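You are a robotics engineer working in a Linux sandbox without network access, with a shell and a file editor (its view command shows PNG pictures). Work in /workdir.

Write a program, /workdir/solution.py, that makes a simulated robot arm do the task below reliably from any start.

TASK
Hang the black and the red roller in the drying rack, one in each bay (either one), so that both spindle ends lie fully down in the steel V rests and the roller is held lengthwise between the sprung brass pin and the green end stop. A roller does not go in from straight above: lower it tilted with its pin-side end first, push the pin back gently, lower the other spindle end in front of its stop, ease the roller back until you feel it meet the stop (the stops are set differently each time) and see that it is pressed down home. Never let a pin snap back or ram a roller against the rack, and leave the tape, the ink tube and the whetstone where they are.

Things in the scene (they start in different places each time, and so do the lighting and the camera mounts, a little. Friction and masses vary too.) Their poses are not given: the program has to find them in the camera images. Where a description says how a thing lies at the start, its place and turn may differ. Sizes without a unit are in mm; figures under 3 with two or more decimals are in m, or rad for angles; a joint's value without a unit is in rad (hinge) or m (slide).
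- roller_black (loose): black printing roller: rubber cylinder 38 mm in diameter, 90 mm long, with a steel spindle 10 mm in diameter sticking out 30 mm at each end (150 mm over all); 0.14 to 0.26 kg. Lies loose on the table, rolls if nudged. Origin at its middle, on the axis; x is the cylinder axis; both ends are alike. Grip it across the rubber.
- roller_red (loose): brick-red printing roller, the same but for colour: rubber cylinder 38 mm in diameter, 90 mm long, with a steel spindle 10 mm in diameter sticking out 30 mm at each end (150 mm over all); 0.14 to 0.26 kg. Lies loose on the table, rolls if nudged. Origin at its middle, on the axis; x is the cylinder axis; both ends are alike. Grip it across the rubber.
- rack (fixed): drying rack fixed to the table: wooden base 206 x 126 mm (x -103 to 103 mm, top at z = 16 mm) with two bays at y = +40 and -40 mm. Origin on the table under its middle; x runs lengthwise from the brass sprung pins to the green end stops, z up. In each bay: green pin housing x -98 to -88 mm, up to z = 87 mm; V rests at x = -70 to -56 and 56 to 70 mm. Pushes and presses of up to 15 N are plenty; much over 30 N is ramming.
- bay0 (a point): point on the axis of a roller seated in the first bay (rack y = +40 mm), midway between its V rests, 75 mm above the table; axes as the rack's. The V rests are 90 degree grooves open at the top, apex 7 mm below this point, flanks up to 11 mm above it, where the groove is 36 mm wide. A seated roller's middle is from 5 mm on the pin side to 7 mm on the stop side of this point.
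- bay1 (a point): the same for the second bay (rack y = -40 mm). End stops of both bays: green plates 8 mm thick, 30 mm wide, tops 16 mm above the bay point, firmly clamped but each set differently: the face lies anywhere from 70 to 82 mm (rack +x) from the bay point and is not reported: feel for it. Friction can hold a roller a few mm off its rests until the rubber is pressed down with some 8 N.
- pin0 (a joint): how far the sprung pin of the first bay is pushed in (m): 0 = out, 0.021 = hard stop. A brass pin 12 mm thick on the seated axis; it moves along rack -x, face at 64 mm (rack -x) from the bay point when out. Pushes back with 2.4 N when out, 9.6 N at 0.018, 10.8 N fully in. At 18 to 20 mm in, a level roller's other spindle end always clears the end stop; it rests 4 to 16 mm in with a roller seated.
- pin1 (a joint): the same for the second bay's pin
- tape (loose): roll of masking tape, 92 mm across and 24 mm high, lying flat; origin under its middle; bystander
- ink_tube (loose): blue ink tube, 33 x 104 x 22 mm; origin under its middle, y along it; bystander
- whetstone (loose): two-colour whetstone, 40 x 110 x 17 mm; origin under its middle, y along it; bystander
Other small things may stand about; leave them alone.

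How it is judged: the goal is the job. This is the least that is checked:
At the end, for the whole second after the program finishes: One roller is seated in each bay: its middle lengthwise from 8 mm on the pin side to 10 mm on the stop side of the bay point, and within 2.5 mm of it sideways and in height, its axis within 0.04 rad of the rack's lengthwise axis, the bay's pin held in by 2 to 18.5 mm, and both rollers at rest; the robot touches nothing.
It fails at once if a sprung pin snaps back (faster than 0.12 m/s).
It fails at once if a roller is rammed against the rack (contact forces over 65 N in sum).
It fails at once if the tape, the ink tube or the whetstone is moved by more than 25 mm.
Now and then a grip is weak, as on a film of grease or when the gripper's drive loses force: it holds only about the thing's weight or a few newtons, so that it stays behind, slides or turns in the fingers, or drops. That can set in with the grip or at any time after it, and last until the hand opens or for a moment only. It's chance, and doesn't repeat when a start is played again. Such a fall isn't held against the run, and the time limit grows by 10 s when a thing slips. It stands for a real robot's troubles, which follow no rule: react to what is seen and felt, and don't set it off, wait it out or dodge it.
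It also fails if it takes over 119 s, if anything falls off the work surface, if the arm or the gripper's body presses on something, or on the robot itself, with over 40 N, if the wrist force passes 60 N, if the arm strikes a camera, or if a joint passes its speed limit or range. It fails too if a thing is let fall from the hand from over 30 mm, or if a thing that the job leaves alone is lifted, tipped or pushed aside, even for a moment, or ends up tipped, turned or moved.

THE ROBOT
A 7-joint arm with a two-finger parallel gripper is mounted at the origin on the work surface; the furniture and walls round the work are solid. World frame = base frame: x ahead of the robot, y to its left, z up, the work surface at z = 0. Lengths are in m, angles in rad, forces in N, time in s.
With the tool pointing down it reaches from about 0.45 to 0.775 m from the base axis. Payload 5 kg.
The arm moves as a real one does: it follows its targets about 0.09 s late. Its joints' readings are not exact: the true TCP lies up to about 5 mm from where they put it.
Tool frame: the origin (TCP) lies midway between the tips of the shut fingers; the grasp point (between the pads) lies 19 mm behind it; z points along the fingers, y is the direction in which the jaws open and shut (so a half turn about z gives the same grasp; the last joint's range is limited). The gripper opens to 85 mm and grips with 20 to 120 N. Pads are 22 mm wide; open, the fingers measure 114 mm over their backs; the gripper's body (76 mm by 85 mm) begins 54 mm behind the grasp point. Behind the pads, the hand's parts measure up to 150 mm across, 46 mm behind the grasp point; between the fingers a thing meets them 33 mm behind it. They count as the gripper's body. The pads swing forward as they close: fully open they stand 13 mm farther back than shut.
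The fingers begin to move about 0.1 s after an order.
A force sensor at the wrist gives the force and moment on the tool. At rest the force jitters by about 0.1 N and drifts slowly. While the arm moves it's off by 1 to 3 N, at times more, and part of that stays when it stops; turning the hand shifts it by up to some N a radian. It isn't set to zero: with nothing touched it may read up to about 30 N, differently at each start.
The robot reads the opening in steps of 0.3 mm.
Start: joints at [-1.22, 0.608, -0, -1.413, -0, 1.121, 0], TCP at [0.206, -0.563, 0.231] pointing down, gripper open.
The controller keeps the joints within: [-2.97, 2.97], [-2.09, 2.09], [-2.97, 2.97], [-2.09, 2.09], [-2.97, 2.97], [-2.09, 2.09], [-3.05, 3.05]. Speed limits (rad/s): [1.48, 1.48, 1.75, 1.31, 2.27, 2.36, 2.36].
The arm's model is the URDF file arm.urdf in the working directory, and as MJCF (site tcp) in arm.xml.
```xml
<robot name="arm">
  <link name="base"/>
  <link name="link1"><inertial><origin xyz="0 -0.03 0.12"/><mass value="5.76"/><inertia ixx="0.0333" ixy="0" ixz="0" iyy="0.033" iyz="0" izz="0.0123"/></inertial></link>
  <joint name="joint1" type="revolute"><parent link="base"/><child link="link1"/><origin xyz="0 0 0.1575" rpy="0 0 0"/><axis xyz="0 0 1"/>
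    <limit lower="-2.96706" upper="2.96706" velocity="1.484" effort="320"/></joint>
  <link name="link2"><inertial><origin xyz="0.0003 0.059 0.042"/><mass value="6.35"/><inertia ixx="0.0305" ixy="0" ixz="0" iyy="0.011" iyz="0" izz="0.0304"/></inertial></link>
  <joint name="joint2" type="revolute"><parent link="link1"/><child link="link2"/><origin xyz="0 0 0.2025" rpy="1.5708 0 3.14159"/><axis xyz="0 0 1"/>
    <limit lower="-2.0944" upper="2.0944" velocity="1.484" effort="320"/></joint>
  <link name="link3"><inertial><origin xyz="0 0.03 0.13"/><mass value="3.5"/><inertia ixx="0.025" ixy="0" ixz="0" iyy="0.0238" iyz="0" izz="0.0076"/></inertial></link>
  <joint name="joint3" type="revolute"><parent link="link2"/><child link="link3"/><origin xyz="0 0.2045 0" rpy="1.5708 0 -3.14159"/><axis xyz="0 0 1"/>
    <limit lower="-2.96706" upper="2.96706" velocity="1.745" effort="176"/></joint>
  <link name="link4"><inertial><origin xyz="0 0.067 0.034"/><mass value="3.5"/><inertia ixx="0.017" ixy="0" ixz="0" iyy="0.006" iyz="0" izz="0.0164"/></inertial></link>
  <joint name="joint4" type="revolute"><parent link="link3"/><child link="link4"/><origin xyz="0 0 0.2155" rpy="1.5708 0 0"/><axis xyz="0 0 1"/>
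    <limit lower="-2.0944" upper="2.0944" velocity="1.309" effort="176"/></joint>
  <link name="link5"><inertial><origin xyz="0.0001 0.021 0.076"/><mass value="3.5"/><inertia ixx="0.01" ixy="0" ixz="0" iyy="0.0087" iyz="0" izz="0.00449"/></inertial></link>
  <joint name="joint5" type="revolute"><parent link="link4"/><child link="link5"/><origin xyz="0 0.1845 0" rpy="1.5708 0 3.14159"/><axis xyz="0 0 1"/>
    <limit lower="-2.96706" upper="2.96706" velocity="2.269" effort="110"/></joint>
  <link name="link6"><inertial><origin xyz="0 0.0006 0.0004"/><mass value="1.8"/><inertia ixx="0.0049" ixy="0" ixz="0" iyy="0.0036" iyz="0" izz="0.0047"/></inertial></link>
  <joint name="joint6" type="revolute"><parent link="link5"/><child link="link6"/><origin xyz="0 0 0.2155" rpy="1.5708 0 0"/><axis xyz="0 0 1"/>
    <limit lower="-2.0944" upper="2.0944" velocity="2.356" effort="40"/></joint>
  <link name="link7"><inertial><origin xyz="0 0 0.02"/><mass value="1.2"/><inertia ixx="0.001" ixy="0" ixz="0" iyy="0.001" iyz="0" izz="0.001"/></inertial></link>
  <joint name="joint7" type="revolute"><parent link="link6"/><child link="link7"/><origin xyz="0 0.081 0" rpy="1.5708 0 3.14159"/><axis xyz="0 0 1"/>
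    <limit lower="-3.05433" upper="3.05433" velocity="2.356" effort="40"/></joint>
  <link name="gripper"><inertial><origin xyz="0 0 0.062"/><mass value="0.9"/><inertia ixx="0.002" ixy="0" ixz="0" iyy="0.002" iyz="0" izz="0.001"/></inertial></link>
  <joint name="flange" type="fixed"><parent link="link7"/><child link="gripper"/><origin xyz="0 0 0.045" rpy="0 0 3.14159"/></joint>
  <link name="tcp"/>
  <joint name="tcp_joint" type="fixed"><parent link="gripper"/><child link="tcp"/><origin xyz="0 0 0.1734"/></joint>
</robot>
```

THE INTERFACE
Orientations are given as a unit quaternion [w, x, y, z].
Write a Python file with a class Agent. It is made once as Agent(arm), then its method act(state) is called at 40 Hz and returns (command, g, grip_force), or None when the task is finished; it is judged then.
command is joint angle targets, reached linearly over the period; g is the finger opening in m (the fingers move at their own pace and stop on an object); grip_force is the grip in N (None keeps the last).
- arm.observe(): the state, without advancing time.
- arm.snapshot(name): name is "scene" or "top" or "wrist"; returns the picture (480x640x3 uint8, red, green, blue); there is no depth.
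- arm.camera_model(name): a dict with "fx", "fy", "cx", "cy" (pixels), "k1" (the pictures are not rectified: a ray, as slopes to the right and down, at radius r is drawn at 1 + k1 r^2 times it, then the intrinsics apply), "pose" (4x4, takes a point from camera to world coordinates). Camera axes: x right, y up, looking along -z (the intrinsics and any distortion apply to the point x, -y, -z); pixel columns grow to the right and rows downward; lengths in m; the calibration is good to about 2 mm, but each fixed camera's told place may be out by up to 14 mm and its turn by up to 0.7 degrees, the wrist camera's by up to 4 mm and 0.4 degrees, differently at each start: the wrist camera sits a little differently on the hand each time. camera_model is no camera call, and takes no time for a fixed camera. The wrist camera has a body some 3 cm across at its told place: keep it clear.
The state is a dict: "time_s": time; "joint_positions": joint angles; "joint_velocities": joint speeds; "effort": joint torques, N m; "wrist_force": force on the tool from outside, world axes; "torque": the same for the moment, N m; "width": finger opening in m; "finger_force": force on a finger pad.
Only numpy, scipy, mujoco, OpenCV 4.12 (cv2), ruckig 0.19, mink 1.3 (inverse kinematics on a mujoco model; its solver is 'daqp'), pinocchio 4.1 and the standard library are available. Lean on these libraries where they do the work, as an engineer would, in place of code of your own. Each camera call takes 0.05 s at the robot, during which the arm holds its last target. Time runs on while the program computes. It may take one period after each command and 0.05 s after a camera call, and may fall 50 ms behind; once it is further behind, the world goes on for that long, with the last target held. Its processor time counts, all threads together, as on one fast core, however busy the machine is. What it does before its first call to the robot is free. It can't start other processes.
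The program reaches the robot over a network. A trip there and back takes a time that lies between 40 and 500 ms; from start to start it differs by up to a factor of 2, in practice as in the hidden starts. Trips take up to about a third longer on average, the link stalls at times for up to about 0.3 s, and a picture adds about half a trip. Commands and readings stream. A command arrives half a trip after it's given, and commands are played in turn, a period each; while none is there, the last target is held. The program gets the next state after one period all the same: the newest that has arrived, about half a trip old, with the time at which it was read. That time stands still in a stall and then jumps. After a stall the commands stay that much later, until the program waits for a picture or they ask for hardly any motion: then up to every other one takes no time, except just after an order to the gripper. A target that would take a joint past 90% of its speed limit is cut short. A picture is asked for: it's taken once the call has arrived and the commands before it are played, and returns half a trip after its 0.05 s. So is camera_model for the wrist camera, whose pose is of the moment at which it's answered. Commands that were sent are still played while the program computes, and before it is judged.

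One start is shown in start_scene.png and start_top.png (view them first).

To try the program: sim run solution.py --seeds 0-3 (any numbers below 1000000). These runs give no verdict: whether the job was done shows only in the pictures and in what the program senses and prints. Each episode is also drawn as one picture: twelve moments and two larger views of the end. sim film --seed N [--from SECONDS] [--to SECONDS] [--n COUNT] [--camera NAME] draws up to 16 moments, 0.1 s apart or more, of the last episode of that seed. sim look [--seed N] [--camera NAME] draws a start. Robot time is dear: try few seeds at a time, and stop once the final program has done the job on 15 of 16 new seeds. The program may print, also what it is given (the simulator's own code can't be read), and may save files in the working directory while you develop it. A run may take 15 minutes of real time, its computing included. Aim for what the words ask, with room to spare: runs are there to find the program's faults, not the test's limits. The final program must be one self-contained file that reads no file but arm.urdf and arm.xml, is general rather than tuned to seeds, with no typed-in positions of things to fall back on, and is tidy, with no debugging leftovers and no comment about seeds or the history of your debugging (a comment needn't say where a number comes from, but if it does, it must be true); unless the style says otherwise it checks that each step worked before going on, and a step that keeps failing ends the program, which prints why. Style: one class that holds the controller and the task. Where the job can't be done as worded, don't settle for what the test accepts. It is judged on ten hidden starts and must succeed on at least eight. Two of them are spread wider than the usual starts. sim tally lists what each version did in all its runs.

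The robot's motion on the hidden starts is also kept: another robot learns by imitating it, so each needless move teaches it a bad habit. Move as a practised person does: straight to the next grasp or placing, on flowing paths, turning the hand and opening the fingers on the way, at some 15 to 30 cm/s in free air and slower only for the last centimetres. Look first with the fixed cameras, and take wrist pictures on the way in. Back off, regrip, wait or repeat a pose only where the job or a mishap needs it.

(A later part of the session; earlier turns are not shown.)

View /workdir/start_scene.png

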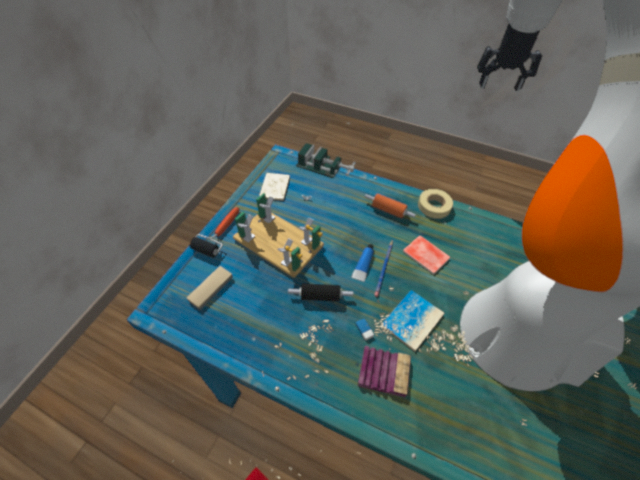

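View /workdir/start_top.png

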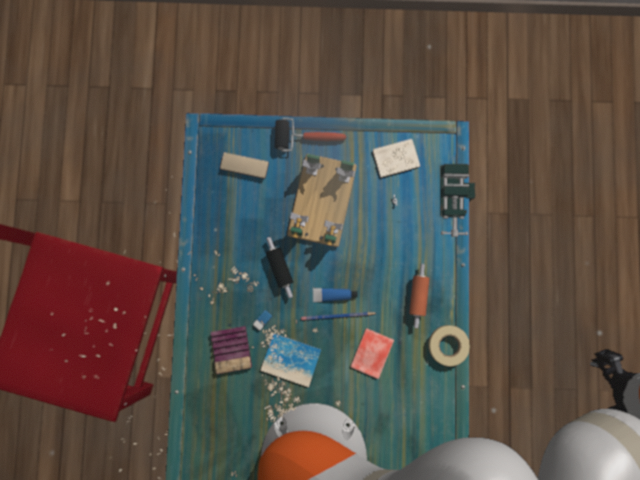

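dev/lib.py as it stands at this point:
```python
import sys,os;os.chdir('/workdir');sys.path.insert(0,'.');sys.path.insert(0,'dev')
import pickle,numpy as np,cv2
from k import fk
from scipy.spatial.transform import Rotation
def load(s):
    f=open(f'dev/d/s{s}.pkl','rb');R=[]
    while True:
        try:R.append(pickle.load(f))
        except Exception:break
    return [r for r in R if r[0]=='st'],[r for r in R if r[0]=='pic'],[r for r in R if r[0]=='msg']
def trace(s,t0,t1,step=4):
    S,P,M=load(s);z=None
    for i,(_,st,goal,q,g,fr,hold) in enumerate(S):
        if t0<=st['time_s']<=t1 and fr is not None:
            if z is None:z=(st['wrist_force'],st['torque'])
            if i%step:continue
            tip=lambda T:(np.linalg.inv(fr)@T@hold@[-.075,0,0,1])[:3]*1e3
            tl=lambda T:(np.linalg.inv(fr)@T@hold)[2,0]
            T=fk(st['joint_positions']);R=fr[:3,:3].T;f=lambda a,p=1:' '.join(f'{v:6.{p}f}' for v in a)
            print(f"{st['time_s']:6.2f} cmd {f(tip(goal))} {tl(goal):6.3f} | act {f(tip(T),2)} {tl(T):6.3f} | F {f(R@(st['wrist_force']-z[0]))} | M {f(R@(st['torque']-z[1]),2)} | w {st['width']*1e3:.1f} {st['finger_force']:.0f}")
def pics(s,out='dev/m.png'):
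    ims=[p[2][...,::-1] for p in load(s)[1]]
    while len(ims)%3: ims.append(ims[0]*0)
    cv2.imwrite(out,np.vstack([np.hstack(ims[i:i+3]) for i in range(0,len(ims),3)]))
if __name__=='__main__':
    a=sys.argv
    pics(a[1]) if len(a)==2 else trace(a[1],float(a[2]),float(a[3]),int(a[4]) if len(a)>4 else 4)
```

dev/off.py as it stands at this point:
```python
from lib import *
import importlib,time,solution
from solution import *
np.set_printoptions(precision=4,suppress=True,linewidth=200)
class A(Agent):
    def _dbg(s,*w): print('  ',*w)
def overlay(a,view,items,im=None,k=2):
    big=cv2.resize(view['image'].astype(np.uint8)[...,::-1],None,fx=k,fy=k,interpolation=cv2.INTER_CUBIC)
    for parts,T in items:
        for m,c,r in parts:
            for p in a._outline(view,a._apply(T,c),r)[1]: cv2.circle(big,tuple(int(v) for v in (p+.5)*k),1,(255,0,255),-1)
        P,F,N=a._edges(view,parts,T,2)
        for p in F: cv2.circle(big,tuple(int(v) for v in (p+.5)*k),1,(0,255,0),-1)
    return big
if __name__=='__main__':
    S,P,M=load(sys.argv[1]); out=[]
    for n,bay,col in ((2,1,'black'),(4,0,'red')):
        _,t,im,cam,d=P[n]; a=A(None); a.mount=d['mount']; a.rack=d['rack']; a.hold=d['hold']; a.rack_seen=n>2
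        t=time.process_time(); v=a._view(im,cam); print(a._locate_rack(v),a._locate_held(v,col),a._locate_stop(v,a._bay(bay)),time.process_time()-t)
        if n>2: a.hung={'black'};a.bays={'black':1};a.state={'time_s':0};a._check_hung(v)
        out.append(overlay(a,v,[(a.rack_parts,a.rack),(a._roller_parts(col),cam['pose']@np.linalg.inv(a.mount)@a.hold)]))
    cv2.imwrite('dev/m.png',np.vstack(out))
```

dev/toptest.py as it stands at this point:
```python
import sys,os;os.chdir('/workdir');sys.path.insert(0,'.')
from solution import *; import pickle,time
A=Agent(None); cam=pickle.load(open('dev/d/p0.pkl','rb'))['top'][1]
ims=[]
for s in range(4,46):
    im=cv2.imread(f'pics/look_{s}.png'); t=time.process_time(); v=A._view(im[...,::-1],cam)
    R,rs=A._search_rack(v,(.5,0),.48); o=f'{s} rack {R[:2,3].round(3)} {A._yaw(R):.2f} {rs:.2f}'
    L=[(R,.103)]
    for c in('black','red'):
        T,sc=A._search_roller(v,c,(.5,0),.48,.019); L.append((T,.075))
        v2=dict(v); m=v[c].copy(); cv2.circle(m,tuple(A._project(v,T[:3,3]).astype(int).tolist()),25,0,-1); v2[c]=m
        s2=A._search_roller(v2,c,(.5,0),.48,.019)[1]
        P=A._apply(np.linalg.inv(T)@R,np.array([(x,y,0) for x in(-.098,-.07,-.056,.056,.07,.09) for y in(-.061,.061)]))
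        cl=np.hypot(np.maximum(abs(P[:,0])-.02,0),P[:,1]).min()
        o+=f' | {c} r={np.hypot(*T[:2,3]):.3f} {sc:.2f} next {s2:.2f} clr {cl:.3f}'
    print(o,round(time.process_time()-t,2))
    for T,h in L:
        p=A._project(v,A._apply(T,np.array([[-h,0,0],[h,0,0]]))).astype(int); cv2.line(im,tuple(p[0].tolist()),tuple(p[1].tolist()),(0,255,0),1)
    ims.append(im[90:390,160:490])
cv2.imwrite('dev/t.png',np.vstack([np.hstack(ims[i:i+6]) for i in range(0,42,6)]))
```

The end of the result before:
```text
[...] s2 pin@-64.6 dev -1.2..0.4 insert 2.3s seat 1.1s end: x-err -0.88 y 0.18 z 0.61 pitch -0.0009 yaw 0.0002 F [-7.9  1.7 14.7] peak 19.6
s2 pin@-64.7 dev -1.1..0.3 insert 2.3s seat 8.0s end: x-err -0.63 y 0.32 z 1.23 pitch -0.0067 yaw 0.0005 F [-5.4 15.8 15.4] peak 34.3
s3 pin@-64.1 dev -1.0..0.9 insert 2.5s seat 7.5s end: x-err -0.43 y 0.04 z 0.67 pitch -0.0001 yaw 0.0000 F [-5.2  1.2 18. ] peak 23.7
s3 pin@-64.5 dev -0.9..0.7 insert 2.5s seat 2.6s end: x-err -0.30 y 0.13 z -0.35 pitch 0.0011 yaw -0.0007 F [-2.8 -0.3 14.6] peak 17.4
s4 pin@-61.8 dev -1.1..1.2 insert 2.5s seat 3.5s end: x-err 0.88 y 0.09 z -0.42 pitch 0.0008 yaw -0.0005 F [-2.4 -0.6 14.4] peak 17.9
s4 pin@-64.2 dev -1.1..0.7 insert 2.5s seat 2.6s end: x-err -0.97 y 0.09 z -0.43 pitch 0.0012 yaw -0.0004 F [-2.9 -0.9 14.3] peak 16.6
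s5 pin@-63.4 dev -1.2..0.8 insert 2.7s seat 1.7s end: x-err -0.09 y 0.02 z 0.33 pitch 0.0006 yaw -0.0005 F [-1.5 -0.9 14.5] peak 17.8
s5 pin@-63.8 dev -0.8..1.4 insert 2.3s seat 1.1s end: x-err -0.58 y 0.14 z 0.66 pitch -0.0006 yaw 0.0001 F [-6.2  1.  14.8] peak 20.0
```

```bash
cd /workdir; python3 dev/lib.py 3 9.3 14.2 3; echo;  python3 dev/lib.py 3 26.6 37.2 5; python3 dev/lib.py 3; sim film --seed 3 --from 9.5 --to 18.5 --n 12 --camera wrist
```

```text
  9.36 cmd  -59.6    0.0    2.5  0.218 | act -58.48   0.04   5.15  0.218 | F   -0.1    0.9   -0.5 | M  -0.01   0.01   0.00 | w 36.0 70
  9.43 cmd  -61.1    0.0    2.5  0.218 | act -58.68   0.03   3.06  0.218 | F    0.2    0.8   -0.5 | M  -0.00   0.00  -0.01 | w 36.0 70
  9.51 cmd  -63.0    0.0    2.5  0.218 | act -58.66   0.03   2.50  0.218 | F    0.9    0.6    0.1 | M  -0.01  -0.00  -0.00 | w 36.0 70
  9.57 cmd  -64.8    0.0    2.5  0.218 | act -58.73   0.01   2.41  0.218 | F    0.9    0.7    0.3 | M  -0.01  -0.01  -0.00 | w 36.0 70
  9.64 cmd  -66.7    0.0    2.5  0.218 | act -59.15   0.00   2.41  0.218 | F    0.9    1.1    0.1 | M  -0.01  -0.02   0.00 | w 36.0 70
  9.73 cmd  -68.5    0.0    2.5  0.218 | act -60.66   0.02   2.38  0.218 | F    1.0    0.4    0.4 | M  -0.01  -0.01  -0.01 | w 36.0 70
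  9.81 cmd  -70.4    0.0    2.5  0.218 | act -62.29   0.04   2.40  0.218 | F    0.9    0.9    0.1 | M  -0.01  -0.01   0.00 | w 36.0 70
  9.88 cmd  -72.3    0.0    2.5  0.218 | act -63.77   0.01   2.46  0.218 | F    3.7    0.7    0.2 | M   0.02  -0.61  -0.01 | w 36.0 70
  9.96 cmd  -74.1    0.0    2.5  0.218 | act -65.65   0.00   2.50  0.219 | F    4.3    0.8    0.2 | M   0.04  -0.76  -0.01 | w 36.0 70
 10.03 cmd  -75.7   -0.0    2.5  0.218 | act -67.22   0.02   2.54  0.219 | F    4.8    1.8    0.2 | M   0.07  -0.88  -0.01 | w 36.0 70
 10.11 cmd  -76.5    0.0    2.5  0.218 | act -69.16  -0.01   2.58  0.219 | F    5.5    1.7    0.0 | M   0.08  -1.04  -0.01 | w 36.0 70
 10.16 cmd  -76.7    0.0    2.5  0.218 | act -70.28   0.03   2.57  0.219 | F    6.2    1.1    0.1 | M   0.09  -1.14  -0.04 | w 36.0 70
 10.26 cmd  -76.7    0.0    2.5  0.218 | act -72.58   0.01   2.61  0.220 | F    7.1    0.5    0.6 | M   0.11  -1.31  -0.04 | w 36.0 70
 10.33 cmd  -76.8    0.0    2.5  0.215 | act -74.23   0.00   2.62  0.220 | F    7.0    0.9    0.2 | M   0.14  -1.43  -0.04 | w 36.0 70
 10.39 cmd  -76.9    0.0    2.4  0.207 | act -75.16   0.03   2.65  0.220 | F    7.7    2.0   -0.0 | M   0.15  -1.52  -0.03 | w 36.0 70
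 10.48 cmd  -77.0    0.0    2.3  0.194 | act -75.90   0.05   2.66  0.220 | F    7.3    1.6    0.3 | M   0.15  -1.58  -0.03 | w 36.0 70
 10.56 cmd  -77.1    0.0    2.2  0.180 | act -76.08   0.04   2.65  0.219 | F    7.7    1.8    0.5 | M   0.13  -1.59  -0.03 | w 36.0 70
 10.63 cmd  -77.2    0.0    2.2  0.166 | act -76.13   0.06   2.63  0.217 | F    7.7    1.7    0.2 | M   0.18  -1.60  -0.04 | w 36.0 70
 10.68 cmd  -77.3    0.0    2.1  0.152 | act -76.17   0.07   2.62  0.214 | F    7.6    1.7    0.0 | M   0.21  -1.61  -0.04 | w 36.0 70
 10.78 cmd  -77.4    0.0    2.0  0.138 | act -76.30   0.06   2.54  0.201 | F    7.7    2.0    0.2 | M   0.17  -1.63  -0.04 | w 36.0 70
 10.84 cmd  -77.5    0.0    1.9  0.124 | act -76.35   0.04   2.47  0.191 | F    8.1    1.9    0.5 | M   0.13  -1.66  -0.04 | w 36.0 70
 10.91 cmd  -77.6    0.0    1.8  0.110 | act -76.46   0.02   2.35  0.179 | F    8.1    1.1    1.2 | M   0.10  -1.68  -0.03 | w 36.0 70
 10.99 cmd  -77.6    0.0    1.7  0.096 | act -76.58   0.01   2.25  0.163 | F    8.8    1.0    1.0 | M   0.07  -1.70  -0.03 | w 36.0 70
 11.08 cmd  -77.6    0.0    1.6  0.082 | act -76.65   0.02   2.15  0.146 | F    8.6    1.6    0.3 | M   0.03  -1.72  -0.01 | w 36.0 70
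 11.08 cmd  -77.6    0.0    1.5  0.067 | act -76.65   0.02   2.15  0.146 | F    8.6    1.6    0.3 | M   0.03  -1.72  -0.01 | w 36.0 70
 11.21 cmd  -77.6    0.0    1.4  0.053 | act -76.81  -0.01   1.99  0.123 | F    3.8    1.1    3.1 | M  -0.02  -0.80   0.00 | w 36.0 70
 11.30 cmd  -77.6    0.0    1.3  0.044 | act -77.32  -0.04   1.86  0.106 | F    0.6    0.2    4.1 | M  -0.08  -0.27   0.00 | w 37.1 29
 11.37 cmd  -77.6    0.0    1.3  0.046 | act -77.49  -0.01   1.76  0.097 | F   -1.0    1.1    9.1 | M   0.00  -0.11   0.01 | w 36.0 66
 11.45 cmd  -77.6    0.0    1.4  0.055 | act -77.56  -0.05   1.73  0.083 | F   -3.2    0.9    9.7 | M  -0.03  -0.06  -0.00 | w 36.0 70
 11.53 cmd  -77.6    0.0    1.5  0.073 | act -77.62  -0.05   1.69  0.069 | F   -4.3    0.9   11.0 | M  -0.03   0.17  -0.02 | w 36.0 70
 11.61 cmd  -77.6    0.0    1.7  0.093 | act -77.66  -0.04   1.64  0.053 | F   -6.1    0.9   16.0 | M  -0.02   0.66  -0.01 | w 36.0 71
 11.68 cmd  -77.5    0.0    1.8  0.114 | act -77.66  -0.05   1.62  0.046 | F   -8.1    0.8   19.9 | M   0.01   1.00  -0.03 | w 36.0 71
 11.75 cmd  -77.4    0.0    1.9  0.135 | act -77.72  -0.04   1.54  0.049 | F   -4.5    0.7    7.6 | M  -0.02   0.48  -0.03 | w 36.0 71
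 11.82 cmd  -77.3    0.0    2.1  0.156 | act -77.84  -0.04   1.25  0.060 | F    0.7    0.1   -8.1 | M  -0.16  -0.22  -0.06 | w 36.0 71
 11.90 cmd  -77.2    0.0    2.2  0.176 | act -77.83  -0.01   1.25  0.077 | F    3.0    0.8   -6.0 | M  -0.06  -0.45   0.01 | w 36.0 71
 11.97 cmd  -77.0    0.0    2.4  0.196 | act -77.66   0.02   1.45  0.098 | F    3.6    1.2   -5.9 | M   0.00  -0.73   0.00 | w 36.0 71
 12.05 cmd  -76.8    0.0    2.5  0.211 | act -77.29   0.03   1.69  0.119 | F    6.6    0.9   -2.0 | M   0.08  -1.51  -0.03 | w 36.0 71
 12.13 cmd  -76.8    0.0    2.5  0.217 | act -76.97   0.04   1.96  0.143 | F    7.4    1.8   -2.2 | M   0.13  -1.45  -0.03 | w 36.0 71
 12.19 cmd  -76.7    0.0    2.5  0.218 | act -76.86   0.05   2.08  0.159 | F    6.3    1.0   -2.5 | M   0.15  -1.42  -0.04 | w 36.0 71
 12.28 cmd  -76.7    0.0    2.5  0.218 | act -76.67   0.08   2.25  0.184 | F    5.8    2.0   -2.4 | M   0.18  -1.37  -0.03 | w 36.0 71
 12.36 cmd  -76.2    0.0    2.5  0.218 | act -76.58   0.08   2.36  0.202 | F    6.1    1.8   -3.8 | M   0.21  -1.32  -0.04 | w 36.0 71
 12.43 cmd  -75.1    0.0    2.6  0.218 | act -76.49   0.04   2.49  0.213 | F    5.7    1.5   -3.6 | M   0.16  -1.29  -0.03 | w 36.0 71
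 12.51 cmd  -73.7    0.0    2.7  0.218 | act -76.36   0.08   2.55  0.218 | F    6.0    1.8   -3.6 | M   0.17  -1.31  -0.03 | w 36.0 71
 12.57 cmd  -72.2    0.0    2.7  0.218 | act -76.34   0.04   2.53  0.219 | F    6.1    1.9   -3.6 | M   0.17  -1.26  -0.03 | w 36.0 71
 12.66 cmd  -70.7    0.0    2.8  0.218 | act -76.00   0.05   2.51  0.219 | F    5.7    1.7   -3.6 | M   0.17  -1.22  -0.04 | w 36.0 71
 12.72 cmd  -69.2    0.0    2.9  0.218 | act -75.34   0.05   2.56  0.219 | F    5.5    1.1   -1.1 | M  -0.09  -1.10  -0.00 | w 36.0 71
 12.81 cmd  -67.8    0.0    3.0  0.218 | act -73.78  -0.05   2.67  0.219 | F    4.8    0.8   -0.1 | M  -0.04  -0.98  -0.02 | w 36.0 71
 12.88 cmd  -66.3    0.0    3.1  0.218 | act -72.44  -0.02   2.75  0.219 | F    4.8    0.8   -0.9 | M  -0.06  -0.88  -0.01 | w 36.0 71
 12.96 cmd  -64.8    0.0    3.1  0.218 | act -71.24  -0.03   2.80  0.219 | F    4.6    0.6   -1.1 | M  -0.07  -0.77  -0.00 | w 36.0 71
 12.99 cmd  -63.3    0.0    3.2  0.218 | act -70.63  -0.02   2.81  0.219 | F    4.1    0.7   -1.2 | M  -0.08  -0.72   0.00 | w 36.0 71
 13.11 cmd  -61.8    0.0    3.3  0.218 | act -68.45  -0.01   2.91  0.219 | F    2.7    0.6   -1.0 | M  -0.05  -0.53  -0.01 | w 36.0 71
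 13.18 cmd  -60.4    0.0    3.4  0.218 | act -67.15   0.04   2.96  0.218 | F    0.3    1.0   -0.3 | M  -0.00   0.03   0.01 | w 36.0 71
 13.22 cmd  -59.0    0.0    3.4  0.218 | act -66.45   0.03   2.99  0.218 | F    0.1    0.7   -0.0 | M  -0.01   0.02  -0.00 | w 36.0 71
 13.32 cmd  -58.1   -0.0    3.5  0.218 | act -64.73   0.00   3.08  0.218 | F   -0.1    0.3    0.4 | M  -0.01   0.01  -0.00 | w 36.0 71
 13.40 cmd  -57.8    0.0    3.5  0.218 | act -63.11   0.03   3.14  0.218 | F    0.4    0.6    0.2 | M  -0.01  -0.00  -0.00 | w 36.0 71
 13.48 cmd  -57.8   -0.0    3.5  0.218 | act -61.48   0.04   3.22  0.218 | F    1.1    0.8   -0.0 | M  -0.01   0.01  -0.00 | w 36.0 71
 13.54 cmd  -57.8   -0.0    4.5  0.218 | act -60.33   0.02   3.29  0.218 | F    0.2    0.8   -0.9 | M  -0.00   0.00   0.00 | w 36.0 71
 13.63 cmd  -57.8   -0.0    8.6  0.218 | act -58.84   0.02   3.36  0.218 | F    1.0    0.8   -0.3 | M  -0.01  -0.01   0.01 | w 36.0 71
 13.70 cmd  -57.9   -0.0   17.1  0.218 | act -58.23   0.01   3.39  0.218 | F    0.9    1.0    0.1 | M   0.00  -0.01   0.00 | w 36.0 71
 13.78 cmd  -58.0   -0.0   28.0  0.218 | act -57.95   0.02   3.44  0.218 | F    0.6    0.7    0.1 | M  -0.02   0.00   0.00 | w 36.0 71
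 13.84 cmd  -58.1   -0.0   38.9  0.218 | act -57.99   0.02   3.84  0.218 | F    0.6    0.6   -0.9 | M  -0.00   0.01  -0.00 | w 36.0 71
 13.90 cmd  -58.7   -0.8   47.4  0.218 | act -58.05   0.03   5.47  0.218 | F    0.5    0.6   -1.9 | M  -0.00   0.04  -0.00 | w 36.0 71
 13.98 cmd  -60.8   -4.3   51.9  0.215 | act -58.18   0.03  11.59  0.217 | F   -0.4    1.4   -1.3 | M  -0.01   0.03  -0.01 | w 36.0 71
 14.07 cmd  -65.3  -11.6   53.4  0.209 | act -58.06   0.03  21.18  0.218 | F   -1.9    1.0   -0.0 | M  -0.01   0.01  -0.00 | w 36.0 71
 14.16 cmd  -71.8  -22.7   54.4  0.199 | act -58.19  -0.01  32.95  0.218 | F   -0.7    1.4    0.7 | M  -0.00   0.00   0.00 | w 36.0 71

 26.71 cmd  -61.1   -0.0    2.5  0.218 | act -58.67   0.03   3.20  0.218 | F   -0.2    0.8    0.0 | M  -0.00   0.00  -0.00 | w 36.0 70
 26.81 cmd  -64.2    0.0    2.5  0.218 | act -58.70   0.01   2.45  0.218 | F    0.0    0.4    0.2 | M  -0.00  -0.02  -0.00 | w 36.0 70
 26.93 cmd  -67.3   -0.0    2.5  0.218 | act -59.21   0.04   2.41  0.218 | F    0.2    0.7    0.2 | M   0.00  -0.04  -0.01 | w 36.0 70
 27.08 cmd  -70.4   -0.0    2.5  0.218 | act -62.11   0.03   2.40  0.218 | F   -0.1    0.5    0.3 | M  -0.01  -0.03  -0.00 | w 36.0 70
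 27.19 cmd  -73.5   -0.0    2.5  0.218 | act -64.58  -0.01   2.46  0.218 | F    2.7    0.3    0.1 | M   0.02  -0.64  -0.01 | w 36.0 70
 27.32 cmd  -76.1   -0.0    2.5  0.218 | act -67.65  -0.00   2.54  0.219 | F    3.4    1.0    0.1 | M   0.03  -0.87  -0.02 | w 36.0 70
 27.45 cmd  -76.8   -0.0    2.5  0.218 | act -70.63   0.00   2.57  0.219 | F    4.9    1.2    0.0 | M   0.06  -1.12  -0.02 | w 36.0 70
 27.58 cmd  -76.8    0.0    2.5  0.217 | act -73.73  -0.01   2.61  0.220 | F    6.5    0.9   -0.6 | M   0.08  -1.37  -0.02 | w 36.0 70
 27.70 cmd  -76.9    0.0    2.4  0.203 | act -75.56  -0.01   2.65  0.220 | F    6.7    0.1    0.7 | M   0.07  -1.50  -0.03 | w 36.0 70
 27.83 cmd  -77.1   -0.0    2.2  0.180 | act -76.10  -0.01   2.67  0.220 | F    7.0    0.5    0.6 | M   0.06  -1.56  -0.02 | w 36.0 70
 27.96 cmd  -77.3    0.0    2.1  0.157 | act -76.21   0.02   2.62  0.214 | F    6.9    0.8    0.9 | M   0.13  -1.57  -0.03 | w 36.0 70
 28.08 cmd  -77.5    0.0    1.9  0.133 | act -76.36  -0.00   2.51  0.197 | F    7.4    0.7    0.8 | M   0.09  -1.60  -0.02 | w 36.0 70
 28.21 cmd  -77.6    0.0    1.8  0.110 | act -76.52  -0.01   2.34  0.174 | F    7.2    0.5    1.0 | M   0.02  -1.64  -0.02 | w 36.0 70
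 28.32 cmd  -77.6   -0.0    1.6  0.086 | act -76.68  -0.03   2.18  0.152 | F    7.5    0.7    2.0 | M  -0.03  -1.67  -0.02 | w 36.0 70
 28.46 cmd  -77.6    0.0    1.5  0.063 | act -76.80  -0.05   2.02  0.127 | F    7.5    1.3    1.4 | M  -0.08  -1.69  -0.00 | w 36.0 70
 28.57 cmd  -77.6    0.0    1.3  0.039 | act -76.87  -0.06   1.85  0.105 | F    8.0    0.6    1.7 | M  -0.11  -1.72   0.02 | w 36.0 70
 28.71 cmd  -77.5    0.0    1.1  0.016 | act -76.89  -0.08   1.69  0.080 | F    7.2    0.5    2.4 | M  -0.17  -1.72   0.03 | w 36.0 70
 28.82 cmd  -77.5   -0.0    1.0  0.002 | act -76.89  -0.07   1.55  0.060 | F    7.0    0.3    2.5 | M  -0.19  -1.70   0.04 | w 36.0 70
 28.94 cmd  -77.0    0.0    1.0  0.000 | act -76.89  -0.12   1.36  0.036 | F    6.7   -0.8    2.5 | M  -0.23  -1.64   0.06 | w 36.0 70
 29.07 cmd  -75.8    0.0    1.0  0.000 | act -76.81  -0.12   1.18  0.013 | F    7.0   -0.8    2.8 | M  -0.27  -1.63   0.08 | w 36.0 70
 29.21 cmd  -75.0   -0.0    1.0  0.000 | act -76.68  -0.10   1.11  0.003 | F    5.8    0.2    6.0 | M  -0.16  -1.48   0.15 | w 36.0 70
 29.32 cmd  -74.9    0.0    1.0  0.000 | act -76.09  -0.07   1.17  0.002 | F    5.0    0.3    6.4 | M  -0.11  -1.31   0.23 | w 36.0 71
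 29.46 cmd  -74.8    0.0    1.0  0.000 | act -74.92  -0.07   1.17  0.002 | F    5.3    0.8    5.7 | M  -0.05  -1.30   0.17 | w 36.0 71
 29.58 cmd  -74.7    0.0    1.0  0.000 | act -74.62  -0.04   1.14  0.001 | F    3.0    0.7    6.6 | M  -0.06  -0.79   0.13 | w 36.0 71
 29.68 cmd  -74.6   -0.0    1.0 -0.000 | act -74.60   0.01   1.14  0.001 | F    2.3    0.7    6.5 | M  -0.04  -0.67   0.11 | w 36.0 71
 29.82 cmd  -74.5    0.0    0.8  0.000 | act -74.54  -0.04   1.13  0.001 | F    0.9    0.9    6.3 | M  -0.00  -0.41   0.10 | w 36.0 71
 29.95 cmd  -74.5    0.0    0.7  0.000 | act -74.52  -0.01   1.12  0.000 | F   -0.1    0.8    7.3 | M  -0.01  -0.20   0.10 | w 36.0 71
 30.07 cmd  -74.6    0.0    0.6  0.000 | act -74.51  -0.02   1.05  0.000 | F   -0.6    1.0    7.6 | M   0.01  -0.13   0.09 | w 36.0 71
 30.21 cmd  -74.6    0.0    0.4  0.000 | act -74.48  -0.00   0.89  0.000 | F   -0.6    1.0    7.9 | M   0.04  -0.17   0.07 | w 36.0 71
 30.33 cmd  -74.6    0.0    0.3  0.000 | act -74.48   0.01   0.78  0.000 | F   -0.8    1.0    8.6 | M   0.06  -0.16   0.06 | w 36.0 71
 30.46 cmd  -74.6    0.0    0.2  0.000 | act -74.46   0.02   0.68  0.000 | F   -0.9    1.0    9.2 | M   0.07  -0.12   0.06 | w 36.0 71
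 30.57 cmd  -74.6    0.0    0.1  0.000 | act -74.46   0.04   0.57  0.000 | F   -1.1    1.1    9.7 | M   0.09  -0.13   0.07 | w 36.0 71
 30.70 cmd  -74.6    0.0   -0.0  0.000 | act -74.46   0.05   0.47  0.000 | F   -1.1    1.4    9.5 | M   0.11  -0.12   0.05 | w 36.0 71
 30.82 cmd  -74.6    0.0   -0.2  0.000 | act -74.46   0.03   0.37  0.000 | F   -1.0    1.5    9.6 | M   0.13  -0.14   0.07 | w 36.0 71
 30.96 cmd  -74.6    0.0   -0.3  0.001 | act -74.38   0.05   0.23  0.001 | F   -0.3    1.4   10.4 | M   0.11  -0.34   0.04 | w 36.0 71
 31.08 cmd  -74.6    0.1   -0.4  0.001 | act -74.39   0.05   0.14  0.001 | F   -0.2    1.3   10.2 | M   0.10  -0.36   0.04 | w 36.0 71
 31.20 cmd  -74.6    0.1   -0.5  0.001 | act -74.41   0.06   0.04  0.001 | F   -0.2    1.6   10.4 | M   0.12  -0.34   0.06 | w 36.0 71
 31.32 cmd  -74.7    0.1   -0.6  0.001 | act -74.41   0.08  -0.07  0.001 | F   -0.2    1.2   10.4 | M   0.09  -0.35   0.06 | w 36.0 71
 31.44 cmd  -74.7    0.1   -0.7  0.001 | act -74.42   0.07  -0.18  0.001 | F   -0.0    1.1   10.4 | M   0.06  -0.36   0.05 | w 36.0 72
 31.57 cmd  -74.7    0.1   -0.8  0.001 | act -74.40   0.08  -0.28  0.001 | F   -0.0    1.2   10.6 | M   0.08  -0.38   0.07 | w 36.0 72
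 31.70 cmd  -74.7    0.1   -0.9  0.001 | act -74.39   0.11  -0.39  0.002 | F    0.0    1.1   10.1 | M   0.04  -0.39   0.04 | w 36.0 70
 31.82 cmd  -74.7    0.1   -1.0  0.002 | act -74.43   0.08  -0.51  0.002 | F    0.0    1.0    9.9 | M   0.07  -0.42   0.04 | w 36.0 67
 31.96 cmd  -74.7    0.1   -1.1  0.002 | act -74.40   0.11  -0.61  0.002 | F    0.3    1.0    9.7 | M   0.06  -0.42   0.05 | w 36.0 67
 32.08 cmd  -74.7    0.1   -1.2  0.002 | act -74.44   0.13  -0.72  0.002 | F    0.2    1.1    9.8 | M   0.02  -0.42   0.05 | w 36.0 67
 32.20 cmd  -74.7    0.1   -1.4  0.002 | act -74.44   0.11  -0.83  0.002 | F    0.0    1.1    9.9 | M   0.05  -0.42   0.05 | w 36.0 67
 32.33 cmd  -74.7    0.1   -1.5  0.002 | act -74.42   0.12  -0.95  0.002 | F    0.1    1.0    9.5 | M   0.06  -0.41   0.06 | w 36.0 67
 32.45 cmd  -74.7    0.1   -1.6  0.002 | act -74.43   0.12  -1.06  0.002 | F   -0.1    0.9    9.7 | M   0.05  -0.41   0.05 | w 36.0 67
 32.58 cmd  -74.7    0.1   -1.7  0.002 | act -74.44   0.12  -1.17  0.003 | F   -0.0    0.6    9.7 | M   0.00  -0.40   0.05 | w 36.0 67
 32.70 cmd  -74.7    0.1   -1.8  0.003 | act -74.45   0.13  -1.30  0.003 | F   -0.1    0.7    9.8 | M  -0.01  -0.41   0.04 | w 36.0 67
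 32.82 cmd  -74.7    0.1   -1.9  0.003 | act -74.44   0.12  -1.40  0.003 | F   -0.2    0.9    9.9 | M   0.03  -0.40   0.06 | w 36.0 67
 32.94 cmd  -74.7    0.1   -2.0  0.003 | act -74.46   0.10  -1.52  0.003 | F   -0.0    0.6    9.8 | M   0.02  -0.41   0.07 | w 36.0 67
 33.06 cmd  -74.7    0.1   -2.2  0.003 | act -74.46   0.14  -1.63  0.003 | F    0.1    0.8    9.8 | M  -0.01  -0.41   0.05 | w 36.0 67
 33.21 cmd  -74.7    0.1   -2.3  0.003 | act -74.48   0.14  -1.77  0.003 | F   -0.2    0.8    9.7 | M  -0.02  -0.42   0.05 | w 36.0 67
 33.33 cmd  -74.7    0.2   -2.4  0.003 | act -74.48   0.12  -1.88  0.004 | F    0.0    0.5    9.8 | M  -0.02  -0.41   0.05 | w 36.0 67
 33.46 cmd  -74.7    0.2   -2.5  0.004 | act -74.49   0.12  -2.00  0.004 | F   -0.0    0.6    9.8 | M  -0.03  -0.41   0.06 | w 36.0 67
 33.58 cmd  -74.7    0.2   -2.6  0.004 | act -74.48   0.08  -2.12  0.004 | F    0.0    0.7    9.6 | M  -0.00  -0.41   0.06 | w 36.0 67
 33.68 cmd  -74.8    0.2   -2.7  0.004 | act -74.48   0.12  -2.19  0.004 | F   -0.1    0.8    9.5 | M  -0.01  -0.41   0.07 | w 36.0 67
 33.83 cmd  -74.8    0.2   -2.9  0.004 | act -74.48   0.12  -2.33  0.004 | F   -0.0    0.9    9.6 | M  -0.02  -0.42   0.06 | w 36.0 67
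 33.95 cmd  -74.8    0.2   -3.0  0.004 | act -74.49   0.10  -2.45  0.004 | F   -0.0    0.6    9.4 | M  -0.03  -0.40   0.06 | w 36.0 67
 34.08 cmd  -74.8    0.2   -3.1  0.004 | act -74.50   0.13  -2.56  0.005 | F    0.0    0.6    9.5 | M  -0.03  -0.41   0.06 | w 36.0 67
 34.18 cmd  -74.8    0.2   -3.2  0.005 | act -74.51   0.10  -2.67  0.005 | F    0.0    0.6    9.7 | M  -0.04  -0.41   0.06 | w 36.0 67
 34.33 cmd  -74.8    0.2   -3.3  0.005 | act -74.53   0.13  -2.82  0.005 | F    0.2    0.6    9.8 | M  -0.06  -0.39   0.06 | w 36.0 67
 34.46 cmd  -74.8    0.2   -3.3  0.005 | act -74.52   0.10  -2.93  0.005 | F   -0.1    0.6    9.8 | M  -0.08  -0.40   0.06 | w 36.0 67
 34.58 cmd  -74.8    0.2   -3.3  0.005 | act -74.51   0.12  -3.04  0.005 | F   -0.0    0.5    9.7 | M  -0.08  -0.39   0.06 | w 36.0 67
 34.71 cmd  -74.8    0.1   -2.5  0.004 | act -74.53   0.11  -3.12  0.005 | F    1.2    0.4    3.8 | M  -0.12  -0.60   0.00 | w 36.7 38
 34.83 cmd  -74.9    0.0   -0.2  0.001 | act -74.78   0.18  -3.35  0.005 | F   -0.1    1.1    2.7 | M   0.00  -0.37  -0.00 | w 54.4 0
 34.95 cmd  -75.0    0.0    1.0  0.000 | act -74.80   0.15  -3.25  0.005 | F    0.2    1.2    2.6 | M   0.01  -0.37  -0.00 | w 58.1 0
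 35.08 cmd  -75.0   -0.0    1.0  0.000 | act -74.87   0.13  -2.02  0.003 | F   -0.6    1.1    2.3 | M  -0.00  -0.36   0.00 | w 58.1 0
 35.20 cmd  -75.0   -0.0    1.0  0.000 | act -74.92   0.03   0.07  0.001 | F   -0.2    0.8    2.6 | M   0.00  -0.38   0.01 | w 58.1 0
 35.33 cmd  -75.0   -0.0    1.0  0.000 | act -74.93   0.02   0.94  0.000 | F   -0.5    0.7    2.9 | M   0.00  -0.37  -0.00 | w 58.1 0
 35.42 cmd  -75.0   -0.0    1.0  0.000 | act -74.96   0.02   0.99  0.000 | F   -0.4    0.8    2.8 | M  -0.00  -0.37  -0.00 | w 58.1 0
 35.58 cmd  -75.0   -0.0    1.0  0.000 | act -74.96   0.01   1.00 -0.000 | F   -0.5    0.7    2.8 | M   0.01  -0.36  -0.01 | w 58.1 0
 35.70 cmd  -75.0   -0.0    1.0  0.000 | act -74.96   0.00   1.00  0.000 | F   -0.5    0.7    2.8 | M  -0.00  -0.37  -0.00 | w 58.1 0
 35.83 cmd  -75.0   -0.0    1.0  0.000 | act -74.95  -0.01   1.01  0.000 | F   -0.3    0.7    2.8 | M  -0.00  -0.37  -0.00 | w 45.9 0
 35.95 cmd  -74.9    0.0    1.0  0.000 | act -74.95   0.00   1.03  0.000 | F   -0.8    1.0    3.6 | M   0.06  -0.39   0.02 | w 36.0 70
 36.06 cmd  -74.9   -0.0    0.8 -0.000 | act -74.94   0.02   1.01  0.000 | F   -0.8    1.0    3.5 | M   0.06  -0.36   0.03 | w 36.0 70
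 36.20 cmd  -74.9   -0.0    0.6 -0.000 | act -74.96   0.02   1.00 -0.000 | F   -0.9    1.2    3.5 | M   0.06  -0.35   0.02 | w 36.0 70
 36.33 cmd  -74.9    0.0    0.4 -0.000 | act -74.92   0.02   0.99 -0.000 | F   -2.0    1.2    5.6 | M   0.08  -0.12   0.03 | w 36.0 70
 36.46 cmd  -74.9    0.0    0.2 -0.000 | act -74.88   0.04   0.93 -0.000 | F   -3.4    1.2   10.7 | M   0.10   0.10   0.04 | w 36.0 70
 36.57 cmd  -75.0    0.0    0.1 -0.000 | act -74.88   0.02   0.78 -0.000 | F   -4.1    1.5   13.6 | M   0.12   0.25   0.01 | w 36.0 71
 36.71 cmd  -75.0    0.0    0.1 -0.000 | act -74.88   0.04   0.68 -0.000 | F   -5.2    1.7   18.2 | M   0.17   0.53  -0.01 | w 36.0 71
 36.83 cmd  -75.0    0.0    0.1 -0.000 | act -74.88   0.04   0.63 -0.000 | F   -6.1    1.7   21.0 | M   0.18   0.66  -0.01 | w 36.0 72
 36.92 cmd  -75.0    0.0    0.5 -0.000 | act -74.86   0.04   0.61  0.000 | F   -6.3    1.8   22.3 | M   0.19   0.71  -0.03 | w 36.0 72
 37.08 cmd  -75.1    0.0    7.8 -0.000 | act -74.96   0.01   0.19  0.000 | F   -0.1    0.8    2.8 | M  -0.00  -0.37   0.00 | w 44.2 0
 37.19 cmd  -75.2   -0.0   27.2 -0.000 | act -75.03  -0.01   0.09 -0.000 | F   -0.0    1.0    2.7 | M   0.00  -0.38  -0.00 | w 57.8 0
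picture: /workdir/pics/part_0_3.png
```

View /workdir/pics/part_0_3.png

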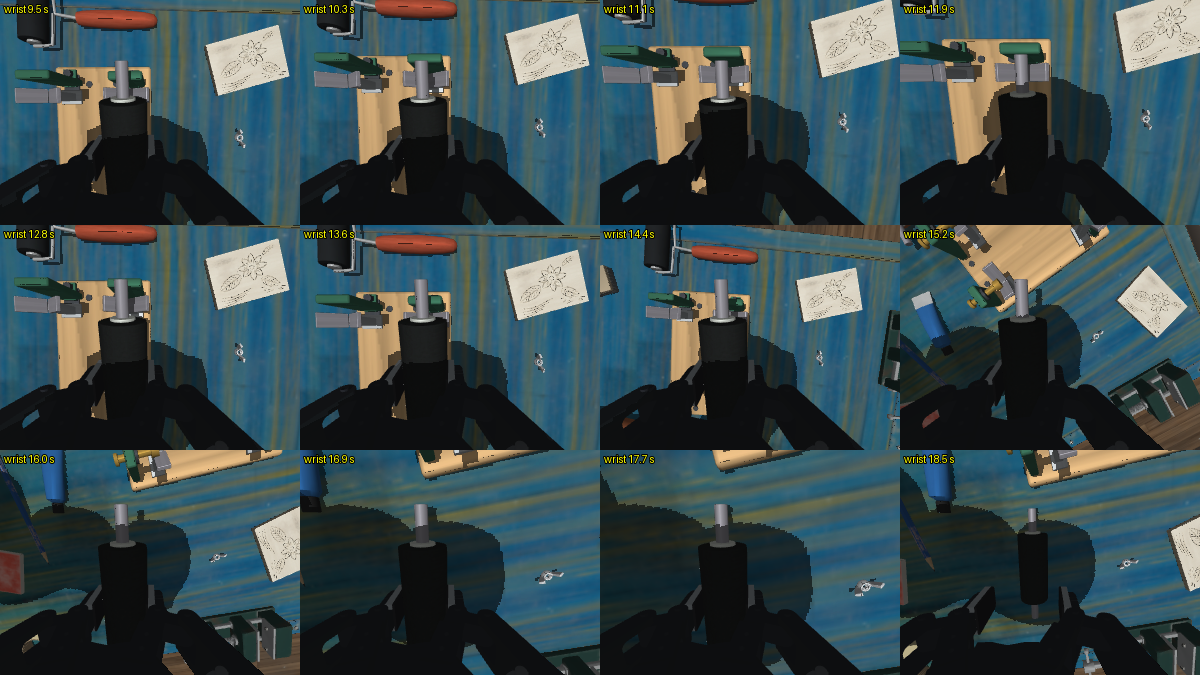

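```bash
cd /workdir; cat > dev/bias.py <<'E'
from off import *
import glob
D=[]
for s in sys.argv[1:]:
    S,P,M=load(s)
    for _,t,im,cam,d in P:
        ms=[m[2] for m in M if abs(m[1]-t)<1e-6]
        if any(m.startswith('rack') for m in ms):
            a=Agent(None); a.rack=d['rack']; v=a._view(im,cam); a._locate_rack(v)
            for m in ms:
                if m.startswith('check'):
                    c=m.split()[1]; bay=int([x[2] for x in M if f'{c} roller is pressed' in x[2]][0][-1]); D.append(('chk'+c,v,c,a._bay(bay),[.01,.005,.005,.05,.05,0],(12,6,3,2)))
                if m.startswith('held'):
                    c=[x[2].split()[1] for x in M if x[2].startswith('roller') and x[1]<t][-1]
                    D.append(('held'+c,v,c,cam['pose']@np.linalg.inv(d['mount'])@d['hold'],[.01,.005,.005,.01,.2,0],(16,8,4,2)))
for R,r in ((19,5),(19,4.9),(19,4.8),(18.9,4.85),(19.1,4.9)):
    a._roller_parts=lambda c:[(c,*a._cylinder((-45,45),R,1.)),('steel',*a._cylinder((48,75),r,.5)),('steel',*a._cylinder((-75,-48),r,.5))]
    out={}
    for k,v,c,T,sp,re in D:
        p,n=a._fit_roller(v,c,T,sp,re); o=np.linalg.inv(T)@p; out.setdefault(k,[]).append([o[1,3]*1e3,o[2,3]*1e3,o[2,0]*100,n])
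    print(R,r)
    for k in sorted(out): print('  ',k,len(out[k]),np.mean(out[k],0).round(2),np.std(out[k],0).round(2))
E
python3 dev/bias.py 0 1 2 3 4 5; sed -i 's/s2=A._search_roller(v2,c,(.5,0),.48,.019)\[1\]/T2,s2=A._search_roller(v2,c,(.5,0),.48,.019);o+=str(T2[:2,3].round(2))/' dev/toptest.py; sed -i 's/A._search_rack(v,(.5,0),.48)/A._search_rack(v)/' dev/toptest.py; python3 dev/toptest.py | head -20
```

```text
19 5
   chkblack 12 [-0.85 -0.3  -0.54 87.75] [ 0.47  0.7   1.   14.11]
   chkred 8 [-0.44 -0.14 -1.45 81.88] [ 0.4   0.63  1.15 11.49]
   heldblack 7 [-0.21 -1.29 -2.97 80.71] [ 1.32  1.04  0.61 10.96]
   heldred 6 [-0.11 -1.37 -2.1  95.67] [1.35 0.75 0.43 5.88]
19 4.9
   chkblack 12 [-0.84 -0.29 -0.49 87.5 ] [ 0.46  0.71  1.06 14.21]
   chkred 8 [-0.44 -0.11 -1.58 82.5 ] [ 0.41  0.6   1.14 12.43]
   heldblack 7 [-0.2  -1.25 -1.99 79.29] [ 1.33  1.17  1.65 12.22]
   heldred 6 [-0.06 -1.51 -1.12 94.5 ] [1.36 0.75 0.28 6.97]
19 4.8
   chkblack 12 [-0.84 -0.28 -0.47 87.33] [ 0.45  0.69  0.97 14.78]
   chkred 8 [-0.45 -0.08 -1.66 82.75] [ 0.41  0.6   1.13 12.37]
   heldblack 7 [-0.11 -1.49 -0.81 80.14] [ 1.32  1.38  2.29 12.02]
   heldred 6 [-0.01 -1.66 -0.26 90.83] [1.35 0.74 0.73 6.91]
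18.9 4.85
   chkblack 12 [-0.74  0.33  0.01 88.  ] [ 0.43  0.6   0.9  14.63]
   chkred 8 [-0.53  0.65 -0.7  82.  ] [ 0.33  0.55  0.91 12.27]
   heldblack 7 [-0.24 -0.79 -1.3  81.57] [ 1.32  1.05  1.36 11.87]
   heldred 6 [-0.15 -0.88 -0.83 96.33] [1.36 0.71 0.39 8.28]
19.1 4.9
   chkblack 12 [-0.97 -0.98 -0.95 86.08] [ 0.56  0.86  1.31 13.19]
   chkred 8 [-0.38 -0.92 -2.51 81.12] [ 0.62  0.69  1.43 12.88]
   heldblack 7 [-0.08 -1.95 -1.74 78.29] [ 1.35  1.54  2.09 11.49]
   heldred 6 [ 0.12 -2.42 -0.38 89.67] [1.36 0.77 0.43 6.7 ]
4 rack [0.57  0.025] -0.10 1.32[0.74 0.16] | black r=0.518 1.34 next 0.63 clr 0.239[0.76 0.03] | red r=0.536 1.44 next 0.97 clr 0.061 0.13
5 rack [0.555 0.02 ] -0.10 1.34[ 0.17 -0.23] | black r=0.483 1.35 next 0.85 clr 0.107[0.77 0.02] | red r=0.520 1.27 next 0.99 clr 0.145 0.13
6 rack [ 0.595 -0.025] 0.00 1.33[ 0.09 -0.22] | black r=0.522 1.40 next 0.67 clr 0.085[0.79 0.01] | red r=0.563 1.28 next 0.93 clr 0.125 0.13
7 rack [0.59 0.01] -0.10 1.30[ 0.16 -0.05] | black r=0.528 1.37 next 0.74 clr 0.094[0.8  0.04] | red r=0.491 1.37 next 0.97 clr 0.111 0.13
8 rack [ 0.51  -0.045] 0.10 1.37[0.11 0.  ] | black r=0.515 1.17 next 0.69 clr 0.195[0.77 0.03] | red r=0.449 1.41 next 0.97 clr 0.104 0.12
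9 rack [ 0.61 -0.01] 0.00 1.32[0.75 0.12] | black r=0.570 1.22 next 0.64 clr 0.087[ 0.78 -0.  ] | red r=0.556 1.41 next 1.00 clr 0.194 0.12
10 rack [0.585 0.035] -0.10 1.27[ 0.2  -0.21] | black r=0.554 1.33 next 0.96 clr 0.101[0.78 0.04] | red r=0.514 1.12 next 0.95 clr 0.157 0.12
11 rack [ 0.475 -0.035] -0.21 1.38[ 0.34 -0.08] | black r=0.438 1.35 next 0.65 clr 0.220[0.76 0.01] | red r=0.461 1.45 next 1.00 clr 0.090 0.12
12 rack [0.595 0.   ] -0.21 1.34[ 0.16 -0.03] | black r=0.574 1.30 next 0.62 clr 0.091[0.78 0.02] | red r=0.506 1.17 next 0.97 clr 0.140 0.12
13 rack [0.605 0.015] -0.10 1.37[ 0.16 -0.24] | black r=0.525 1.45 next 0.76 clr 0.143[0.8  0.01] | red r=0.545 1.32 next 0.98 clr 0.094 0.12
14 rack [ 0.56 -0.03] 0.21 1.38[ 0.26 -0.05] | black r=0.506 1.41 next 0.80 clr 0.289[0.76 0.02] | red r=0.447 1.38 next 0.99 clr 0.090 0.12
15 rack [0.59  0.055] -0.21 1.41[ 0.17 -0.24] | black r=0.576 1.37 next 0.86 clr 0.066[0.78 0.01] | red r=0.532 1.35 next 1.00 clr 0.250 0.12
16 rack [0.625 0.   ] 0.00 1.37[ 0.1  -0.25] | black r=0.486 1.38 next 0.77 clr 0.074[0.78 0.01] | red r=0.660 1.39 next 1.01 clr 0.227 0.12
17 rack [0.53 0.07] 0.00 1.44[0.81 0.14] | black r=0.468 1.32 next 0.65 clr 0.116[0.8  0.02] | red r=0.515 1.40 next 0.99 clr 0.225 0.12
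18 rack [ 0.545 -0.05 ] -0.21 1.37[ 0.14 -0.08] | black r=0.538 1.35 next 0.75 clr 0.129[0.78 0.  ] | red r=0.480 1.43 next 0.97 clr 0.142 0.12
19 rack [0.58 0.06] -0.21 1.44[ 0.16 -0.22] | black r=0.541 1.32 next 0.79 clr 0.068[0.77 0.02] | red r=0.553 1.36 next 0.95 clr 0.197 0.12
20 rack [ 0.55 -0.01] 0.00 1.35[ 0.38 -0.21] | black r=0.552 1.42 next 0.89 clr 0.117[0.78 0.04] | red r=0.528 1.10 next 0.96 clr 0.165 0.12
21 rack [0.555 0.095] -0.21 1.45[0.09 0.19] | black r=0.573 1.40 next 0.67 clr 0.075[0.76 0.02] | red r=0.487 1.36 next 0.92 clr 0.298 0.12
22 rack [0.545 0.04 ] 0.00 1.45[ 0.18 -0.22] | black r=0.493 1.35 next 0.95 clr 0.061[0.76 0.01] | red r=0.433 1.23 next 0.97 clr 0.167 0.12
23 rack [0.575 0.1  ] -0.21 1.46[ 0.3  -0.02] | black r=0.506 1.12 next 0.81 clr 0.297[0.78 0.02] | red r=0.616 1.51 next 0.97 clr 0.112 0.12
```

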